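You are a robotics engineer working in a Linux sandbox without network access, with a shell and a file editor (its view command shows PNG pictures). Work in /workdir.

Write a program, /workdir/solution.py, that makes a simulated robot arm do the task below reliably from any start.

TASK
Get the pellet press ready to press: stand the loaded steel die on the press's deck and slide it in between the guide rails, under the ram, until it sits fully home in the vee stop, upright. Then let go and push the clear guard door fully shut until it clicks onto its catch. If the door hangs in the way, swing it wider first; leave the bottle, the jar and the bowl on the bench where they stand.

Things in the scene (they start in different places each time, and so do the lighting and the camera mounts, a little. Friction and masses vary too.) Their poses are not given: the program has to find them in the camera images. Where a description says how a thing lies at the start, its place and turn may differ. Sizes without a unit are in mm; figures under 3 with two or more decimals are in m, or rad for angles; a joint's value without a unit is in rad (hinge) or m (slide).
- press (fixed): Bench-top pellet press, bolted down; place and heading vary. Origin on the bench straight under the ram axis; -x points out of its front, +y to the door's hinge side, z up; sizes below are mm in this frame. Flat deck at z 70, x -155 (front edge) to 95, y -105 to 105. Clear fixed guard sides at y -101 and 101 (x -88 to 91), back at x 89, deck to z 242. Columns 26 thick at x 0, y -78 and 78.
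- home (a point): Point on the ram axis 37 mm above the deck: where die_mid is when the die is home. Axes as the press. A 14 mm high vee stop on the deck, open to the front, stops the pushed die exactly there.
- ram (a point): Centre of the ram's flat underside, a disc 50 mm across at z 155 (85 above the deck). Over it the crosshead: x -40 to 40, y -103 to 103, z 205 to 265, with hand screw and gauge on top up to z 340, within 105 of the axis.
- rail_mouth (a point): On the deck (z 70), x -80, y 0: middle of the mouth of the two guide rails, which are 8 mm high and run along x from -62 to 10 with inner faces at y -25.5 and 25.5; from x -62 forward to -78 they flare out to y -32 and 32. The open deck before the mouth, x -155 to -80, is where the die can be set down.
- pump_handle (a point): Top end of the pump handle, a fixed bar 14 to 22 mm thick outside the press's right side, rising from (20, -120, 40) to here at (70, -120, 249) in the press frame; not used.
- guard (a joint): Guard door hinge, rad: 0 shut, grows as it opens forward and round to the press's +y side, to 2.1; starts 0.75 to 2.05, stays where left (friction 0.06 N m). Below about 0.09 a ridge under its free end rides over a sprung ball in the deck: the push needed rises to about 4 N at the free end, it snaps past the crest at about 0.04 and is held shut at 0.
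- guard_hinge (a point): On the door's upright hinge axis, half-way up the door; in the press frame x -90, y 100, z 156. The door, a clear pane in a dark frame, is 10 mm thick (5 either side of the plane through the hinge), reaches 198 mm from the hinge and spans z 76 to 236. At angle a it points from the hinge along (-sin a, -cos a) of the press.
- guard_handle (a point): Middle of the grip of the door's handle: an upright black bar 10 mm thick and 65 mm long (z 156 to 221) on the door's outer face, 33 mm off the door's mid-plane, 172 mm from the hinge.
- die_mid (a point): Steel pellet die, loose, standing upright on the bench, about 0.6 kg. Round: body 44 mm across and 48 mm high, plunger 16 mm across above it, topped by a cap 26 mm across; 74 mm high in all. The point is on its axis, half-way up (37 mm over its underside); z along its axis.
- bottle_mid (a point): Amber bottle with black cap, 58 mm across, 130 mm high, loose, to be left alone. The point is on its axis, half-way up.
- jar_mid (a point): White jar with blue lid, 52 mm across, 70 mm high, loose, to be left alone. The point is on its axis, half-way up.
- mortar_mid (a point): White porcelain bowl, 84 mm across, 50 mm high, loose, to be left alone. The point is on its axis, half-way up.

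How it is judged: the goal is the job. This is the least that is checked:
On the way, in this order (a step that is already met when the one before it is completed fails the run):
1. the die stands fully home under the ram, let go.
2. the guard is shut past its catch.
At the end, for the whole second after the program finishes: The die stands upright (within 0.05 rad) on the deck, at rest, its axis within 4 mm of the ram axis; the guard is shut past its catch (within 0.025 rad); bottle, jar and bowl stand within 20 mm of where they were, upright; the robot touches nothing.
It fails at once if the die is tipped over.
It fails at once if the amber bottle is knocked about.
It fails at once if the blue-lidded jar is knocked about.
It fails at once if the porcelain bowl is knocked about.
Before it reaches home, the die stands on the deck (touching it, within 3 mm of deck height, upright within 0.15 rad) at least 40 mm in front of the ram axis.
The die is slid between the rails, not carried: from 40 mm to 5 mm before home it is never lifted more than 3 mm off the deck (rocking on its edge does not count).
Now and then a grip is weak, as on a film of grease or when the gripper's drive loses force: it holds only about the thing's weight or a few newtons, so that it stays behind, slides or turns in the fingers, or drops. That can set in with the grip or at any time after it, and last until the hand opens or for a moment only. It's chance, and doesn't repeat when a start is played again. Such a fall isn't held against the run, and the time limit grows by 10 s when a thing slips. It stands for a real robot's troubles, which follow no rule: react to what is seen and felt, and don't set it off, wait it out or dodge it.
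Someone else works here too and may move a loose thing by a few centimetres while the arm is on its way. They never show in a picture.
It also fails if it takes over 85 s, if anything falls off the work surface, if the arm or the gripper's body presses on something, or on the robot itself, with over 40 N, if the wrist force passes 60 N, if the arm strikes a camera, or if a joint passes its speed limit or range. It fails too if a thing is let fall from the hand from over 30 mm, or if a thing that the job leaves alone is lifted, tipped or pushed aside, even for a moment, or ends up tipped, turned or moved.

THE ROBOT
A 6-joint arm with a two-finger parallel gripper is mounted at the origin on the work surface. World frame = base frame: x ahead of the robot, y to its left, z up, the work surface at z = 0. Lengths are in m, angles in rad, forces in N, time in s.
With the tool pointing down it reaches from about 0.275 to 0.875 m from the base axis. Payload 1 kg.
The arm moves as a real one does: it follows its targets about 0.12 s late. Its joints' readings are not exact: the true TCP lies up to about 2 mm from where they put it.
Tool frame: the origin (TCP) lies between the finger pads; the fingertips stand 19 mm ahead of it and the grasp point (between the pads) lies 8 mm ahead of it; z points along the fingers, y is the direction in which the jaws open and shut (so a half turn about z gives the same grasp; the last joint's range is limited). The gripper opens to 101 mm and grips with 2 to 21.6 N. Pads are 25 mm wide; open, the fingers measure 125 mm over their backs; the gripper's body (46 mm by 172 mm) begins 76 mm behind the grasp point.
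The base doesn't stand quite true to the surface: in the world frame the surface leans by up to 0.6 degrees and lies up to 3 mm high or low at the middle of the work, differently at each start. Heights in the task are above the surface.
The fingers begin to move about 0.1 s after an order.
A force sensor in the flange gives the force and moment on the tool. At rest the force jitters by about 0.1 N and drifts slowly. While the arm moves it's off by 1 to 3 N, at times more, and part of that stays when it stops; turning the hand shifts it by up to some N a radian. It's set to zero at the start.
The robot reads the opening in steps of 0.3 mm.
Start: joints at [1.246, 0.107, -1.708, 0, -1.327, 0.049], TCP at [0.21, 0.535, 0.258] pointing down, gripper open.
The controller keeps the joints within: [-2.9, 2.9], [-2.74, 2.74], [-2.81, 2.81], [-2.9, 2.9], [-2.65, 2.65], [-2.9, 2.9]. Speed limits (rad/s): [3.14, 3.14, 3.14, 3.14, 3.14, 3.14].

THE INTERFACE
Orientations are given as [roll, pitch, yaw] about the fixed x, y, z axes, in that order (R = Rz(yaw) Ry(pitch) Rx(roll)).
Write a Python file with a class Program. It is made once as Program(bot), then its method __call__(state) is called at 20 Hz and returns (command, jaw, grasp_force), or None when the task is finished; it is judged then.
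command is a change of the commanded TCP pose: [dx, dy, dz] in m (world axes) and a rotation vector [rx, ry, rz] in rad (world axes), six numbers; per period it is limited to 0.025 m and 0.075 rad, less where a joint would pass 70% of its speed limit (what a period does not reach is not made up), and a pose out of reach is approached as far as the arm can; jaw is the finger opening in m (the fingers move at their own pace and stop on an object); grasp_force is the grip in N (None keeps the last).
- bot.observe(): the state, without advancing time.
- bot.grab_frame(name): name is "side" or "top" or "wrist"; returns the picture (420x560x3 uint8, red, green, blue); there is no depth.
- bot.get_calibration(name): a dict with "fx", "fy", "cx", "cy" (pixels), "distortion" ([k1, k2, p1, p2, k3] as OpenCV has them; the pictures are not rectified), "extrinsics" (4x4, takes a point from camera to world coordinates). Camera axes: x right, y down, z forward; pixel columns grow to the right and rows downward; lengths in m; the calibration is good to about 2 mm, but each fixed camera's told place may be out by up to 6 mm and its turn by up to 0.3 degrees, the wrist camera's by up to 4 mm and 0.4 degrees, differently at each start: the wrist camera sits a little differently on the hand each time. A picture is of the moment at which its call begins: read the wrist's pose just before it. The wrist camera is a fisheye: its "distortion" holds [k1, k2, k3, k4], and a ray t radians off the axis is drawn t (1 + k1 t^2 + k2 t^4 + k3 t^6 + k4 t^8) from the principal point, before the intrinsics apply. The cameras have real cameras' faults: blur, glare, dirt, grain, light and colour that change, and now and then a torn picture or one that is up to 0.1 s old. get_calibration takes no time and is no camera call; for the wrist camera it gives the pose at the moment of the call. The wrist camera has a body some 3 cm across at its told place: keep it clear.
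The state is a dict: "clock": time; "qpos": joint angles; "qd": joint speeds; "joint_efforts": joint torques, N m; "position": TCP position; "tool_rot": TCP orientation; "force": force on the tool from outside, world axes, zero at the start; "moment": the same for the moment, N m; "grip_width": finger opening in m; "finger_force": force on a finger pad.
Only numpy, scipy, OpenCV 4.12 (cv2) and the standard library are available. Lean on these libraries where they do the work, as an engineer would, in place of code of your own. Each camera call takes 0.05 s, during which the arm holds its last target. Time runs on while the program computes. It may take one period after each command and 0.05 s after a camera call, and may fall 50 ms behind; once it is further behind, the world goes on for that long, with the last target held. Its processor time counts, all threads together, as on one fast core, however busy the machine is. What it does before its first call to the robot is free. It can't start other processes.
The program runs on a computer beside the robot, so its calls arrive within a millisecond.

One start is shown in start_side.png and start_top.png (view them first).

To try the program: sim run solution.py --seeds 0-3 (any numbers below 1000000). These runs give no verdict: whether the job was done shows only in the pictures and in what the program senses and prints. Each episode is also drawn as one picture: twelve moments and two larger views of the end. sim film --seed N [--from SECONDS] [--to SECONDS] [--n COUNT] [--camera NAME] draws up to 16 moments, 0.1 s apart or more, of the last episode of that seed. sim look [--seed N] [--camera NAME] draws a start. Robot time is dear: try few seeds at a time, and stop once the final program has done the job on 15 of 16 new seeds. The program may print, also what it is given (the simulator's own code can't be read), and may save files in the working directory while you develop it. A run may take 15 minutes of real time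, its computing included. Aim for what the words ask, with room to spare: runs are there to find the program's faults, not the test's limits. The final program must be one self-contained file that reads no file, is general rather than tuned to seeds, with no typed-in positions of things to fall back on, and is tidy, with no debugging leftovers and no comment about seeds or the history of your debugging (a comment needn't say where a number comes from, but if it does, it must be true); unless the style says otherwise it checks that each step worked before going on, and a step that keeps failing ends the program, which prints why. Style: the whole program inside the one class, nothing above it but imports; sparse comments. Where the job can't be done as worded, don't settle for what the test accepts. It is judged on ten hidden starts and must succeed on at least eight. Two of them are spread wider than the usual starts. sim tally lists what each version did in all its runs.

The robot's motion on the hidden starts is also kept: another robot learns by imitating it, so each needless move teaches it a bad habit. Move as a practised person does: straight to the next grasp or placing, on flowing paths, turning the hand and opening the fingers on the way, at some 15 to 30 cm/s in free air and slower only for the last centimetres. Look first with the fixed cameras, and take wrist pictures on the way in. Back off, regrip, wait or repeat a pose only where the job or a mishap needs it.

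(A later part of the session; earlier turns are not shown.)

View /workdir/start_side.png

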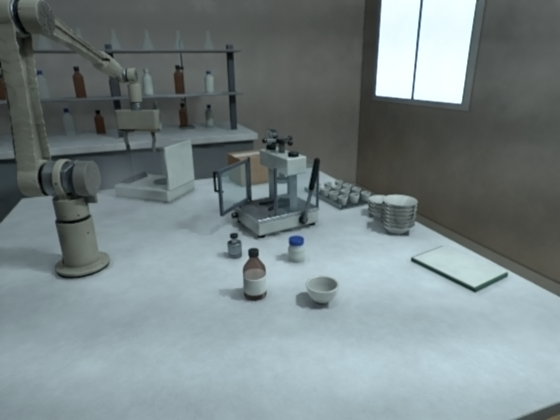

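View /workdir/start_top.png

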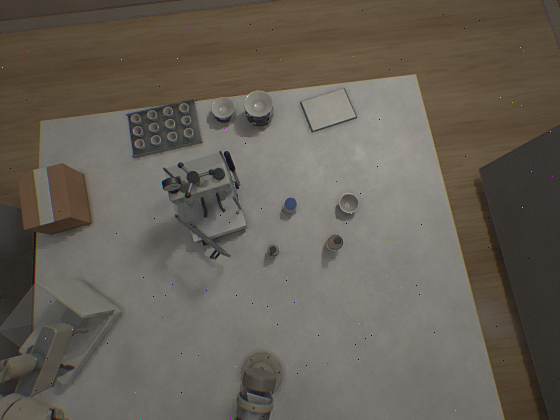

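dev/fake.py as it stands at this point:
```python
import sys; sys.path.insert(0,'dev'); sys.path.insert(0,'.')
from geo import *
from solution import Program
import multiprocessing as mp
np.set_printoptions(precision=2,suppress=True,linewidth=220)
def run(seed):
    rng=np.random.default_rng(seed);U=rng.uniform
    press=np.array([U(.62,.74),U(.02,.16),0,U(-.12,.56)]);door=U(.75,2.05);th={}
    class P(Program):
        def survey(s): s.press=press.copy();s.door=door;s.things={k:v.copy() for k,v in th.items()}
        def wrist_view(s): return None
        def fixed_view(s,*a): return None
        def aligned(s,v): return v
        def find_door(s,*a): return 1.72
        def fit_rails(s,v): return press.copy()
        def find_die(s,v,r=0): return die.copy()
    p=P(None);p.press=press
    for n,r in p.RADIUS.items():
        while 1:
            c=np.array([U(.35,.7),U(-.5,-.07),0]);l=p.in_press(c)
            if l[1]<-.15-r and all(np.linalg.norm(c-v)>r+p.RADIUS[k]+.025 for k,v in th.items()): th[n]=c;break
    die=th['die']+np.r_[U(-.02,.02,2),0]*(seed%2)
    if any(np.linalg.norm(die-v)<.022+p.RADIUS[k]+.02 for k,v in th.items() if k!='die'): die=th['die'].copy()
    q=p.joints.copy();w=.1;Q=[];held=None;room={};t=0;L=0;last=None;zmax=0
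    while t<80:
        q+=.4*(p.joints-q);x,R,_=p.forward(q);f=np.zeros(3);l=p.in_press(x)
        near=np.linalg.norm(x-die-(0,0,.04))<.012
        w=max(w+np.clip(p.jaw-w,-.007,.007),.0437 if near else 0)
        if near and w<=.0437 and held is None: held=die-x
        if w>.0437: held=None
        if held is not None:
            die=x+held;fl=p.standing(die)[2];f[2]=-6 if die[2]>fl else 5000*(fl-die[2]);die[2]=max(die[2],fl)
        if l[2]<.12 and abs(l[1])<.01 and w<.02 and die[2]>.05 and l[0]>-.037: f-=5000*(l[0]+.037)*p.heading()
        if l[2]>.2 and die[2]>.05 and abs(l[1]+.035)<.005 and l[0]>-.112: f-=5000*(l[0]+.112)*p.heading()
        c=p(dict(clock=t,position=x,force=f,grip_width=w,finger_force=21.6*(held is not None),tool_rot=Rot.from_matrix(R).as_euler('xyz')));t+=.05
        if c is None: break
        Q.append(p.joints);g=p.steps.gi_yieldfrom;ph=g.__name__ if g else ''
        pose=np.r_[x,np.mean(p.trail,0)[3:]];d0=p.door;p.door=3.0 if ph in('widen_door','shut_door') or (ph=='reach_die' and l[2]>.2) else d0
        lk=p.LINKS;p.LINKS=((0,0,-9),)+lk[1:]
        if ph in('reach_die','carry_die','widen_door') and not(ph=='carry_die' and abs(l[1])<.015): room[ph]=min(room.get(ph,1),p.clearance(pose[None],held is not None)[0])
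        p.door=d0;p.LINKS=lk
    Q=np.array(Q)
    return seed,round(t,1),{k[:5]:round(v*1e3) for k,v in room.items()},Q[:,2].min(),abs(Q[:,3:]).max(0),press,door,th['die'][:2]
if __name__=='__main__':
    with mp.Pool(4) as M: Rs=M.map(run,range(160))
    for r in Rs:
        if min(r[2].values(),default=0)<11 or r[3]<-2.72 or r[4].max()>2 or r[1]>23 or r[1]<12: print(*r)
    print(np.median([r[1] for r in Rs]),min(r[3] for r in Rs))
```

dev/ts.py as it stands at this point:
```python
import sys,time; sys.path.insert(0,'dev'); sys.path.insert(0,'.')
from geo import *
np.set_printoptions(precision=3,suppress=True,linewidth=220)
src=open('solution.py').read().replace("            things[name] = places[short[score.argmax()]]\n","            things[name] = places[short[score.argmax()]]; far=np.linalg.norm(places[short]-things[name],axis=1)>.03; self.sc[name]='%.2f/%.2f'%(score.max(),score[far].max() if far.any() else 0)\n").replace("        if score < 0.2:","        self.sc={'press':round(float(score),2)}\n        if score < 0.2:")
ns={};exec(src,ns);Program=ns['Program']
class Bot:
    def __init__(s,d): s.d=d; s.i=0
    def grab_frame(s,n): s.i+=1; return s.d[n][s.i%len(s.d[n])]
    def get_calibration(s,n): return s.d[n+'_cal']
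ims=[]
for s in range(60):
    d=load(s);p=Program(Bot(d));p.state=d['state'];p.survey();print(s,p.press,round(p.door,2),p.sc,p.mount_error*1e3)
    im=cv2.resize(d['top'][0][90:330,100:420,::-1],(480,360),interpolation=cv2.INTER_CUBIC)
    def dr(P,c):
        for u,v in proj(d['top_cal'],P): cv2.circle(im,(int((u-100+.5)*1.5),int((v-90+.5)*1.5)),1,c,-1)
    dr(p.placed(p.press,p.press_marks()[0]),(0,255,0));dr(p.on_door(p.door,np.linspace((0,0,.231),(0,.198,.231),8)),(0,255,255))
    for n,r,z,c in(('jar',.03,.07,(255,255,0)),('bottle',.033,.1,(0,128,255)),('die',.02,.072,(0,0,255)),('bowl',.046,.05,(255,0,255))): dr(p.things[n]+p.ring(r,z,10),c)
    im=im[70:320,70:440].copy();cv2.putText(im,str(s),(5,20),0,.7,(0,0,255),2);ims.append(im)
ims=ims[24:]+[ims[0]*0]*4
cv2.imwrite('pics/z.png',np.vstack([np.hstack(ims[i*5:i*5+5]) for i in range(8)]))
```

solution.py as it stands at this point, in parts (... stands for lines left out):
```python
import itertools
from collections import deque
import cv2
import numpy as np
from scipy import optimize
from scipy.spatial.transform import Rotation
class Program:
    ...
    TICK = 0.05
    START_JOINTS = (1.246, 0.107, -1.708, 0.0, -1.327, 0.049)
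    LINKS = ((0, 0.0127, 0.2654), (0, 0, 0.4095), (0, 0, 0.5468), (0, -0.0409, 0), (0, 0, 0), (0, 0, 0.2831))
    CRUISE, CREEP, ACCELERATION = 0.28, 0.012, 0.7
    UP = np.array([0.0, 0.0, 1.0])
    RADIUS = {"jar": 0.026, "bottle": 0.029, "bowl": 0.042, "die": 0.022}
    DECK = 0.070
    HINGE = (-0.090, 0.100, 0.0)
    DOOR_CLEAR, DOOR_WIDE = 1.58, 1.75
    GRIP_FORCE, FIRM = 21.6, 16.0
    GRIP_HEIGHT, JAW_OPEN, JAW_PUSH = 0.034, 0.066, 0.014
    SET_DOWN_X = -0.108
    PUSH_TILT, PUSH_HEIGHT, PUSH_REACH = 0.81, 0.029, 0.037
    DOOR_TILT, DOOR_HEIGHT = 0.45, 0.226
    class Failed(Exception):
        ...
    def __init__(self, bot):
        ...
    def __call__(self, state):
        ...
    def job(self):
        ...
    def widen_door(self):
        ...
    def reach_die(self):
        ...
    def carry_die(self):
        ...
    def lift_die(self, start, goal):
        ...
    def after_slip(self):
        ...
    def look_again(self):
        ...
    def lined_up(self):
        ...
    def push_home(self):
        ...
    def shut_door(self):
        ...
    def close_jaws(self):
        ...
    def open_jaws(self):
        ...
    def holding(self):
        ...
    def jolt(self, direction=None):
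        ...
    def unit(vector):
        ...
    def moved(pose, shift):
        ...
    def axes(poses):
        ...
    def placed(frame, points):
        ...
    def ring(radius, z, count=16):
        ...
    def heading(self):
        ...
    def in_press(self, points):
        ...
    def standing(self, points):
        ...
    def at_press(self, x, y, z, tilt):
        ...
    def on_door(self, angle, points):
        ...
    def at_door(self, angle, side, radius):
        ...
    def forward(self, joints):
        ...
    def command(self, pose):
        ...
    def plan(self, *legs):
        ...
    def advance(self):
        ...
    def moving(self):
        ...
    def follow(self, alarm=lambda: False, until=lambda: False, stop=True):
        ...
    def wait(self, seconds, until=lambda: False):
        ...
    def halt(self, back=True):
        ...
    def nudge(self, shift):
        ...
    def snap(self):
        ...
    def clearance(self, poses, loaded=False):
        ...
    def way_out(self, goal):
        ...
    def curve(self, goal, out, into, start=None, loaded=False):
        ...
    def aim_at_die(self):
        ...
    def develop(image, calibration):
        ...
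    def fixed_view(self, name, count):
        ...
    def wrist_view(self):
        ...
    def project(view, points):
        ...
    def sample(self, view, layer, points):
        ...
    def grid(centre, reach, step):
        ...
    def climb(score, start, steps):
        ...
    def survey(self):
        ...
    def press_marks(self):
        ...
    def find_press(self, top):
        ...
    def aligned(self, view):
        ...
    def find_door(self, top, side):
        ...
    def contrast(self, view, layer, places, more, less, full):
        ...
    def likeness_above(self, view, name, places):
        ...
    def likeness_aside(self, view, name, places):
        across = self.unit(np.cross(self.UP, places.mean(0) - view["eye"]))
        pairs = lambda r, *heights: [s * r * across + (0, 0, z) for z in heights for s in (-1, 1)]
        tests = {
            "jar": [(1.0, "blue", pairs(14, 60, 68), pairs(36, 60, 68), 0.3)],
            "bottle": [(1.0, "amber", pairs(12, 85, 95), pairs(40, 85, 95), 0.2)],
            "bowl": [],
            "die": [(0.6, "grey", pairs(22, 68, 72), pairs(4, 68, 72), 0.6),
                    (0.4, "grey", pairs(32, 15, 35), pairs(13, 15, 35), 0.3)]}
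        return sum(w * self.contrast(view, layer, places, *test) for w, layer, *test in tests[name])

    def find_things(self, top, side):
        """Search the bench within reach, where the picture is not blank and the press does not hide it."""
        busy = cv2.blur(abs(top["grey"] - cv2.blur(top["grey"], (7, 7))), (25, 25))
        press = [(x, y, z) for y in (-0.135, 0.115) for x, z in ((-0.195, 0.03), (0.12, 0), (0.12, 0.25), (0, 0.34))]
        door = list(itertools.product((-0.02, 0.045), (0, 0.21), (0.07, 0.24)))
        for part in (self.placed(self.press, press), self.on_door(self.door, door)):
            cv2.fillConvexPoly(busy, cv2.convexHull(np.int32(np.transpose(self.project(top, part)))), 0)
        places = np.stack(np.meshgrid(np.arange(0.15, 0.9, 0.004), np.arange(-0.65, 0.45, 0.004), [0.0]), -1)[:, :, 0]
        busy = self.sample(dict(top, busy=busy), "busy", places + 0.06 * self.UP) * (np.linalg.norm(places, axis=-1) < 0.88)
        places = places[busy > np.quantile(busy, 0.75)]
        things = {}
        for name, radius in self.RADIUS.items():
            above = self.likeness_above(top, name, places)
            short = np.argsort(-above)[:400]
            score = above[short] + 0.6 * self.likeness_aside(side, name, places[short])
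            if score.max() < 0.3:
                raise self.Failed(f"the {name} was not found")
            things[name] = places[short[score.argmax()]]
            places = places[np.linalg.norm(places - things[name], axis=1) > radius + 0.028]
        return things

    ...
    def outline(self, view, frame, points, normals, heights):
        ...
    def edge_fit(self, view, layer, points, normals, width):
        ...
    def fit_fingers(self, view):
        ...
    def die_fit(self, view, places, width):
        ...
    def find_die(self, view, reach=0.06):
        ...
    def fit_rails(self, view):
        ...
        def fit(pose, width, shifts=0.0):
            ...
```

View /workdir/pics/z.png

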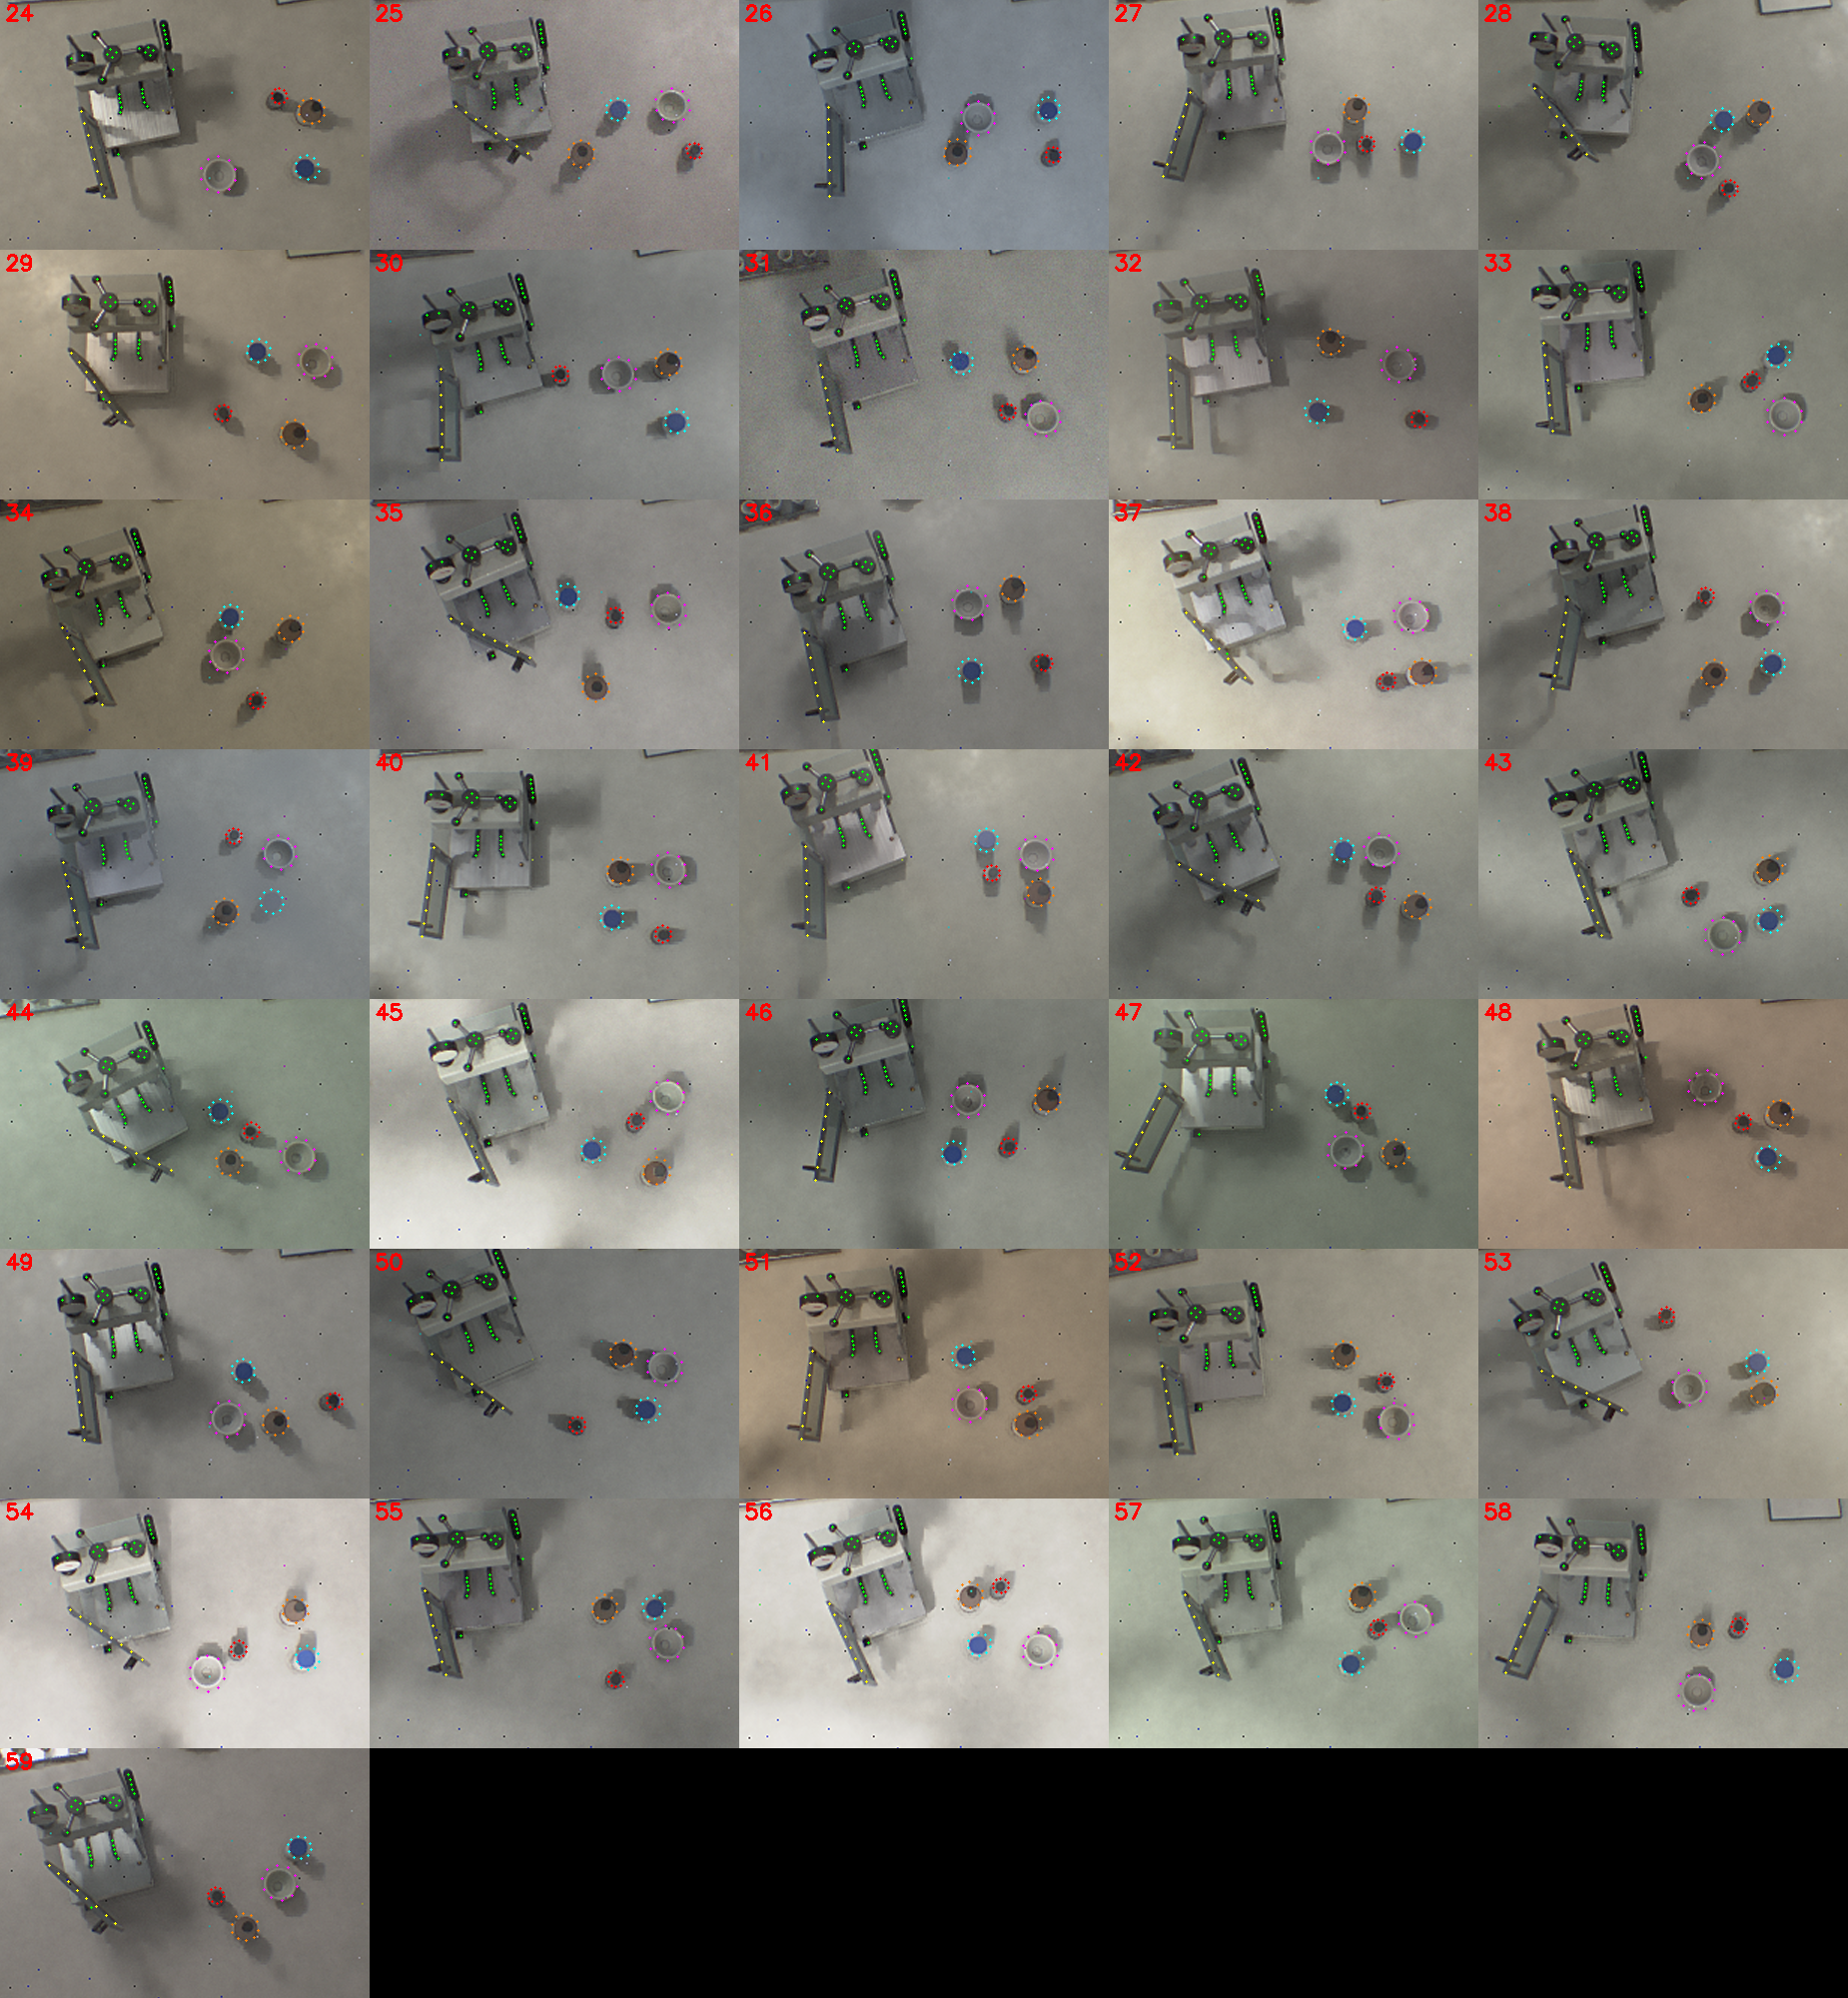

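```bash
cd /workdir; sed "s/^        if c is None: break/        if seed==5 and 6<t<13: print(round(t,2),p.steps.gi_yieldfrom.__name__,x*1e3,die*1e3,f,round(w,4),p.jaw)\n        if c is None: break/; s/^if __name__.*/run(5)\nif 0:/" dev/fake.py > dev/fake1.py; python3 dev/fake1.py | head -60
```

```text
6.05 carry_die [ 654.62 -137.33   42.85] [ 659.88 -137.26    0.  ] [0. 0. 0.] 0.066 0.0
6.1 carry_die [ 655.08 -137.32   42.06] [ 659.88 -137.26    0.  ] [0. 0. 0.] 0.059 0.0
6.15 carry_die [ 655.36 -137.32   41.58] [ 659.88 -137.26    0.  ] [0. 0. 0.] 0.052 0.0
6.2 carry_die [ 655.52 -137.32   41.29] [ 659.88 -137.26    0.  ] [0. 0. 0.] 0.045 0.0
6.25 carry_die [ 655.62 -137.32   41.12] [ 659.88 -137.26    0.  ] [0. 0. 0.] 0.0437 0.0
6.3 carry_die [ 655.68 -137.31   41.21] [ 659.94 -137.26    0.09] [ 0.  0. -6.] 0.0437 0.0
6.35 carry_die [ 655.72 -137.31   41.79] [ 659.98 -137.26    0.67] [ 0.  0. -6.] 0.0437 0.0
6.4 carry_die [ 655.74 -137.31   43.01] [ 660.   -137.26    1.89] [ 0.  0. -6.] 0.0437 0.0
6.45 carry_die [ 655.76 -137.31   44.99] [ 660.02 -137.25    3.87] [ 0.  0. -6.] 0.0437 0.0
6.5 carry_die [ 655.78 -137.31   47.78] [ 660.04 -137.25    6.66] [ 0.  0. -6.] 0.0437 0.0
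6.55 carry_die [ 655.47 -137.34   51.14] [ 659.73 -137.29   10.02] [ 0.  0. -6.] 0.0437 0.0
6.6 carry_die [ 654.55 -137.38   54.92] [ 658.81 -137.33   13.8 ] [ 0.  0. -6.] 0.0437 0.0
6.65 carry_die [ 652.75 -137.27   59.05] [ 657.01 -137.21   17.93] [ 0.  0. -6.] 0.0437 0.0
6.7 carry_die [ 649.85 -136.76   63.6 ] [ 654.11 -136.71   22.48] [ 0.  0. -6.] 0.0437 0.0
6.75 carry_die [ 645.67 -135.56   68.62] [ 649.93 -135.51   27.5 ] [ 0.  0. -6.] 0.0437 0.0
6.8 carry_die [ 640.5  -133.35   74.19] [ 644.76 -133.29   33.06] [ 0.  0. -6.] 0.0437 0.0
6.85 carry_die [ 634.62 -129.93   80.22] [ 638.88 -129.88   39.1 ] [ 0.  0. -6.] 0.0367 0.0
6.9 carry_die [ 631.04 -127.9    83.74] [ 635.3  -127.84   42.62] [ 0.  0. -6.] 0.0437 0.0
6.95 carry_die [ 628.87 -126.68   85.81] [ 633.13 -126.63   44.69] [ 0.  0. -6.] 0.0437 0.0
7.0 carry_die [ 627.57 -125.96   87.05] [ 631.83 -125.9    45.93] [ 0.  0. -6.] 0.0437 0.0
7.05 carry_die [ 626.78 -125.52   87.78] [ 631.04 -125.46   46.66] [ 0.  0. -6.] 0.0437 0.0
7.1 carry_die [ 626.31 -125.26   88.22] [ 630.57 -125.2    47.1 ] [ 0.  0. -6.] 0.0437 0.0
7.15 carry_die [ 626.03 -125.1    88.49] [ 630.29 -125.05   47.36] [ 0.  0. -6.] 0.0437 0.0
7.2 carry_die [ 625.86 -125.01   88.64] [ 630.12 -124.95   47.52] [ 0.  0. -6.] 0.0437 0.0
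7.25 carry_die [ 625.76 -124.95   88.74] [ 630.02 -124.9    47.62] [ 0.  0. -6.] 0.0437 0.0
7.3 carry_die [ 625.7  -124.92   88.6 ] [ 629.96 -124.86   47.48] [ 0.  0. -6.] 0.0437 0.0
7.35 carry_die [ 625.66 -124.9    88.02] [ 629.92 -124.84   46.9 ] [ 0.  0. -6.] 0.0437 0.0
7.4 carry_die [ 625.64 -124.89   86.99] [ 629.9  -124.83   45.87] [ 0.  0. -6.] 0.0437 0.0
7.45 carry_die [ 625.63 -124.88   85.57] [ 629.89 -124.82   44.45] [ 0.  0. -6.] 0.0437 0.0
7.5 carry_die [ 625.62 -124.87   83.82] [ 629.88 -124.82   42.7 ] [ 0.  0. -6.] 0.0437 0.0
7.55 carry_die [ 625.62 -124.87   81.96] [ 629.88 -124.81   40.84] [ 0.  0. -6.] 0.0437 0.0
7.6 carry_die [ 625.62 -124.87   80.24] [ 629.88 -124.81   39.12] [ 0.  0. -6.] 0.0437 0.0
7.65 carry_die [ 625.62 -124.87   78.7 ] [ 629.88 -124.81   37.58] [ 0.  0. -6.] 0.0437 0.0
7.7 carry_die [ 625.62 -124.86   77.28] [ 629.88 -124.81   36.16] [ 0.  0. -6.] 0.0437 0.0
7.75 carry_die [ 625.61 -124.86   75.92] [ 629.88 -124.81   34.8 ] [ 0.  0. -6.] 0.0437 0.0
7.8 carry_die [ 625.61 -124.86   74.61] [ 629.87 -124.81   33.49] [ 0.  0. -6.] 0.0437 0.0
7.85 carry_die [ 625.61 -124.86   73.32] [ 629.87 -124.81   32.2 ] [ 0.  0. -6.] 0.0437 0.0
7.9 carry_die [ 625.61 -124.87   72.05] [ 629.87 -124.81   30.93] [ 0.  0. -6.] 0.0437 0.0
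7.95 carry_die [ 625.61 -124.87   70.79] [ 629.87 -124.81   29.67] [ 0.  0. -6.] 0.0437 0.0
8.0 carry_die [ 625.61 -124.87   69.53] [ 629.87 -124.81   28.41] [ 0.  0. -6.] 0.0437 0.0
8.05 carry_die [ 625.61 -124.87   68.27] [ 629.87 -124.81   27.15] [ 0.  0. -6.] 0.0437 0.0
8.1 carry_die [ 625.61 -124.87   67.02] [ 629.87 -124.81   25.9 ] [ 0.  0. -6.] 0.0437 0.0
8.15 carry_die [ 625.61 -124.86   65.77] [ 629.87 -124.81   24.65] [ 0.  0. -6.] 0.0437 0.0
8.2 carry_die [ 625.61 -124.86   64.52] [ 629.87 -124.81   23.4 ] [ 0.  0. -6.] 0.0437 0.0
8.25 carry_die [ 625.61 -124.86   63.27] [ 629.87 -124.81   22.15] [ 0.  0. -6.] 0.0437 0.0
8.3 carry_die [ 625.61 -124.86   62.02] [ 629.87 -124.81   20.9 ] [ 0.  0. -6.] 0.0437 0.0
8.35 carry_die [ 625.61 -124.86   60.77] [ 629.87 -124.81   19.65] [ 0.  0. -6.] 0.0437 0.0
8.4 carry_die [ 625.61 -124.86   59.52] [ 629.87 -124.81   18.4 ] [ 0.  0. -6.] 0.0437 0.0
8.45 carry_die [ 625.61 -124.86   58.27] [ 629.87 -124.81   17.15] [ 0.  0. -6.] 0.0437 0.0
8.5 carry_die [ 625.61 -124.86   57.02] [ 629.87 -124.81   15.9 ] [ 0.  0. -6.] 0.0437 0.0
8.55 carry_die [ 625.61 -124.86   55.77] [ 629.87 -124.81   14.65] [ 0.  0. -6.] 0.0437 0.0
8.6 carry_die [ 625.61 -124.86   54.52] [ 629.87 -124.81   13.4 ] [ 0.  0. -6.] 0.0437 0.0
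8.65 carry_die [ 625.61 -124.86   53.27] [ 629.87 -124.81   12.15] [ 0.  0. -6.] 0.0437 0.0
8.7 carry_die [ 625.61 -124.86   52.02] [ 629.87 -124.81   10.9 ] [ 0.  0. -6.] 0.0437 0.0
8.75 carry_die [ 625.61 -124.86   50.77] [ 629.87 -124.81    9.65] [ 0.  0. -6.] 0.0437 0.0
8.8 carry_die [ 625.61 -124.86   49.52] [ 629.87 -124.81    8.4 ] [ 0.  0. -6.] 0.0437 0.0
8.85 carry_die [ 625.61 -124.86   48.27] [ 629.87 -124.81    7.15] [ 0.  0. -6.] 0.0437 0.0
8.9 carry_die [ 625.61 -124.86   47.02] [ 629.87 -124.81    5.9 ] [ 0.  0. -6.] 0.0437 0.0
8.95 carry_die [ 625.61 -124.86   45.77] [ 629.87 -124.81    4.65] [ 0.  0. -6.] 0.0437 0.0
9.0 carry_die [ 625.61 -124.86   44.52] [ 629.87 -124.81    3.4 ] [ 0.  0. -6.] 0.0437 0.0
```

```bash
cd /workdir; python3 - <<'E'
s=open('dev/fake.py').read()
s=s.replace("near=np.linalg.norm(x-die-(0,0,.04))<.012","near=held is not None or (np.linalg.norm(x-die-(0,0,.04))<.012 and die[2]<.05)").replace("<11 or","<10 or")
open('dev/fake.py','w').write(s)
s=open('solution.py').read()
a=s.index("            above = self.likeness_above");b=s.index("            places = places[np.linalg.norm(places - things[name]")
s=s[:a]+'''            score = self.likeness_above(top, name, places) + 0.6 * self.likeness_aside(side, name, places)
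            if score.max() < 0.3:
                raise self.Failed(f"the {name} was not found")
            things[name] = places[score.argmax()]
'''+s[b:]
s=s.replace("across = self.unit(np.cross(self.UP, places.mean(0) - view[\"eye\"]))","across = np.asarray(view[\"cal\"][\"extrinsics\"])[:3, 0]")
open('solution.py','w').write(s)
t=open('dev/ts.py').read().replace("places[short[score.argmax()]]","places[score.argmax()]").replace("places[short]","places")
t=t.replace("print(s,p.press,round(p.door,2),p.sc,p.mount_error*1e3)","""p.jaw=p.JAW_OPEN;dr_=p.door;p.door=max(p.door,1.75);g=p.aim_at_die();p.door=dr_;print(s,*p.sc.values(),'grasp',g[3:].round(2),'room %.0f path %.0f'%(p.clearance(g[None])[0]*1e3,p.clearance(np.array(p.path)[-30:]).min()*1e3),'gap %.0f'%min((np.linalg.norm(v-p.things['die'])-.022-p.RADIUS[k])*1e3 for k,v in p.things.items() if k!='die'))""")
open('dev/ts.py','w').write(t)
E
OMP_NUM_THREADS=1 OPENBLAS_NUM_THREADS=1 python3 dev/fake.py; python3 dev/ts.py
```

```text
8 16.8 {'reach': 25, 'carry': 19} -2.4798296575907384 [1.57 1.4  2.25] [0.66 0.16 0.   0.1 ] 1.7751136165660375 [ 0.43 -0.39]
31 18.3 {'widen': 119, 'reach': 12, 'carry': 13} -2.32358419048509 [1.17 1.45 2.14] [0.73 0.03 0.   0.34] 1.3643081177730076 [ 0.6  -0.41]
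61 16.3 {'reach': 26, 'carry': 20} -2.4104497464292187 [1.05 1.33 2.16] [0.66 0.13 0.   0.34] 1.6719012875028552 [ 0.43 -0.3 ]
99 16.7 {'reach': 26, 'carry': 21} -2.4021396550119123 [0.76 1.34 2.02] [0.68 0.1  0.   0.23] 2.013842283777077 [ 0.44 -0.35]
151 17.7 {'reach': 4, 'carry': 8} -2.359776432419073 [1.19 1.41 1.48] [0.68 0.07 0.   0.36] 1.646363931664796 [ 0.57 -0.46]
17.4 -2.678516579687688
0 0.46 1.60/0.67 1.20/0.58 0.72/0.33 1.40/0.50 grasp [0.38 0.31] room 25 path 24 gap 37
1 0.62 1.60/0.70 1.56/0.57 0.64/0.30 1.40/0.59 grasp [0.38 1.1 ] room 27 path 25 gap 34
2 0.7 1.60/0.59 1.36/0.65 0.74/0.30 1.50/0.62 grasp [ 0.54 -0.17] room 76 path 69 gap 80
3 0.63 1.60/0.73 1.36/0.51 0.70/0.29 1.34/0.62 grasp [0.54 0.61] room 29 path 29 gap 93
4 0.79 1.60/0.52 1.55/0.73 0.72/0.29 1.41/0.53 grasp [0.54 0.58] room 26 path 26 gap 33
5 0.67 1.60/0.53 1.39/0.70 0.64/0.32 1.56/0.66 grasp [ 0.38 -0.68] room 27 path 27 gap 50
6 0.78 1.60/0.67 1.38/0.85 0.67/0.30 1.53/0.59 grasp [ 0.54 -0.36] room 26 path 26 gap 50
7 0.66 1.60/0.54 1.32/0.47 0.63/0.31 1.53/0.60 grasp [ 0.54 -0.08] room 86 path 53 gap 103
8 0.78 1.60/0.60 1.54/0.65 0.75/0.29 1.40/0.63 grasp [ 0.54 -0.2 ] room 84 path 64 gap 103
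9 0.73 1.60/0.66 1.45/0.44 0.86/0.27 1.51/0.73 grasp [0.54 0.42] room 27 path 27 gap 63
10 0.7 1.59/0.57 1.35/0.47 0.81/0.31 1.55/0.60 grasp [0.54 0.16] room 28 path 24 gap 42
11 0.57 1.60/0.74 1.42/0.72 0.57/0.31 1.26/0.61 grasp [ 0.54 -0.31] room 27 path 27 gap 63
12 0.77 1.60/0.69 1.49/0.64 0.77/0.27 1.35/0.80 grasp [ 0.54 -0.41] room 25 path 20 gap 105
13 0.58 1.60/0.56 1.35/0.63 0.73/0.32 1.33/0.54 grasp [ 0.54 -0.04] room 55 path 40 gap 75
14 0.64 1.60/0.72 1.31/0.50 0.86/0.32 1.34/0.62 grasp [0.54 1.42] room 16 path 16 gap 39
15 0.69 1.60/0.56 1.34/0.47 0.67/0.31 1.16/0.62 grasp [0.38 0.73] room 27 path 27 gap 34
16 0.7 1.58/0.62 1.40/0.64 0.67/0.37 1.50/0.60 grasp [ 0.54 -0.09] room 28 path 28 gap 87
17 0.73 1.60/0.43 1.36/0.60 0.71/0.32 1.51/0.60 grasp [ 0.54 -0.21] room 28 path 28 gap 51
18 0.75 1.60/0.75 1.35/0.66 0.75/0.30 1.47/0.56 grasp [ 0.38 -0.56] room 15 path 12 gap 62
19 0.7 1.60/0.60 1.33/0.67 0.82/0.28 1.32/0.67 grasp [ 0.54 -0.27] room 32 path 21 gap 46
20 0.71 1.60/0.82 1.48/0.69 0.75/0.32 1.47/0.77 grasp [ 0.54 -0.2 ] room 45 path 24 gap 99
21 0.65 1.60/0.75 1.35/0.45 0.71/0.32 1.30/0.51 grasp [ 0.54 -0.45] room 25 path 25 gap 70
22 0.69 1.60/0.79 1.07/0.60 0.56/0.32 1.48/0.56 grasp [ 0.54 -0.01] room 33 path 24 gap 112
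23 0.7 1.60/0.78 1.44/0.53 0.89/0.29 1.13/0.61 grasp [0.54 0.92] room 25 path 25 gap 52
24 0.73 1.51/0.38 1.15/0.41 0.88/0.35 1.48/0.59 grasp [ 0.54 -1.21] room 24 path 24 gap 40
25 0.67 1.60/0.69 1.43/0.63 0.64/0.28 1.38/0.55 grasp [ 0.54 -0.3 ] room 57 path 57 gap 69
26 0.73 1.60/0.45 1.53/0.62 0.74/0.28 1.48/0.57 grasp [ 0.54 -0.21] room 75 path 70 gap 72
27 0.67 1.60/0.76 1.45/0.56 0.83/0.30 1.28/0.60 grasp [0.38 0.92] room 25 path 25 gap 36
28 0.68 1.60/0.70 1.26/0.81 0.79/0.37 1.45/0.60 grasp [0.54 0.23] room 28 path 28 gap 35
29 0.61 1.59/0.46 1.42/0.61 0.66/0.27 1.37/0.63 grasp [ 0.54 -0.13] room 64 path 39 gap 129
30 0.77 1.60/0.65 1.37/0.55 0.63/0.31 1.41/0.64 grasp [0.54 1.44] room 27 path 27 gap 88
31 0.72 1.60/0.75 1.35/0.54 0.87/0.37 1.36/0.58 grasp [ 0.54 -1.29] room 26 path 26 gap 31
32 0.5 1.60/0.45 1.45/0.68 0.69/0.30 1.44/0.84 grasp [ 0.54 -0.32] room 76 path 76 gap 85
33 0.72 1.60/0.77 1.53/0.57 0.89/0.30 1.46/0.62 grasp [ 0.38 -0.72] room 31 path 28 gap 45
34 0.73 1.60/0.73 1.41/0.58 0.75/0.34 1.52/0.62 grasp [ 0.54 -0.18] room 63 path 32 gap 76
35 0.77 1.60/0.75 1.58/0.69 0.65/0.31 1.44/0.57 grasp [0.54 0.02] room 37 path 37 gap 77
36 0.61 1.60/0.74 1.30/0.57 0.69/0.31 1.38/0.70 grasp [ 0.54 -0.29] room 62 path 61 gap 132
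37 0.72 1.60/0.73 1.54/0.75 0.66/0.34 1.44/0.59 grasp [ 0.54 -0.75] room 27 path 27 gap 35
38 0.7 1.60/0.46 1.59/0.55 0.60/0.32 1.46/0.66 grasp [0.54 0.1 ] room 26 path 26 gap 102
39 0.49 0.82/0.44 1.33/0.53 0.82/0.25 1.31/0.60 grasp [ 0.54 -0.1 ] room 28 path 28 gap 65
40 0.73 1.60/0.65 1.54/0.64 0.70/0.35 1.45/0.70 grasp [ 0.54 -0.35] room 36 path 36 gap 85
41 0.53 1.56/0.61 1.18/0.81 0.80/0.30 1.10/0.61 grasp [ 0.54 -0.54] room 27 path 27 gap 45
42 0.67 1.60/0.75 1.28/0.76 0.78/0.34 1.15/0.54 grasp [ 0.54 -0.74] room 25 path 25 gap 49
43 0.78 1.60/0.75 1.47/0.59 0.72/0.28 1.58/0.60 grasp [0.54 0.03] room 28 path 26 gap 64
44 0.58 1.60/0.51 1.43/0.69 0.76/0.31 1.39/0.62 grasp [0.54 1.4 ] room 24 path 24 gap 46
45 0.74 1.60/0.76 1.41/0.82 0.81/0.27 1.38/0.61 grasp [ 0.38 -0.06] room 27 path 27 gap 47
46 0.69 1.60/0.78 1.26/0.64 0.75/0.27 1.48/0.62 grasp [ 0.54 -0.04] room 33 path 33 gap 93
47 0.53 1.60/0.75 1.32/0.58 0.89/0.32 1.47/0.47 grasp [0.38 0.32] room 21 path 18 gap 30
48 0.58 1.60/0.57 1.31/0.79 0.66/0.30 1.49/0.64 grasp [ 0.54 -0.98] room 27 path 27 gap 40
49 0.71 1.60/0.52 1.36/0.56 0.64/0.36 1.49/0.59 grasp [ 0.54 -0.14] room 27 path 25 gap 114
50 0.75 1.60/0.72 1.40/0.75 0.75/0.24 1.52/0.77 grasp [0.54 0.03] room 81 path 44 gap 132
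Traceback (most recent call last):
  File "/workdir/dev/ts.py", line 12, in <module>
    d=load(s);p=Program(Bot(d));p.state=d['state'];p.survey();p.jaw=p.JAW_OPEN;dr_=p.door;p.door=max(p.door,1.75);g=p.aim_at_die();p.door=dr_;print(s,*p.sc.values(),'grasp',g[3:].round(2),'room %.0f path %.0f'%(p.clearance(g[None])[0]*1e3,p.clearance(np.array(p.path)[-30:]).min()*1e3),'gap %.0f'%min((np.linalg.norm(v-p.things['die'])-.022-p.RADIUS[k])*1e3 for k,v in p.things.items() if k!='die'))
                                                                                                                    ~~~~~~~~~~~~^^
  File "<string>", line 517, in aim_at_die
Program.Failed: there is no room to grasp the die
```

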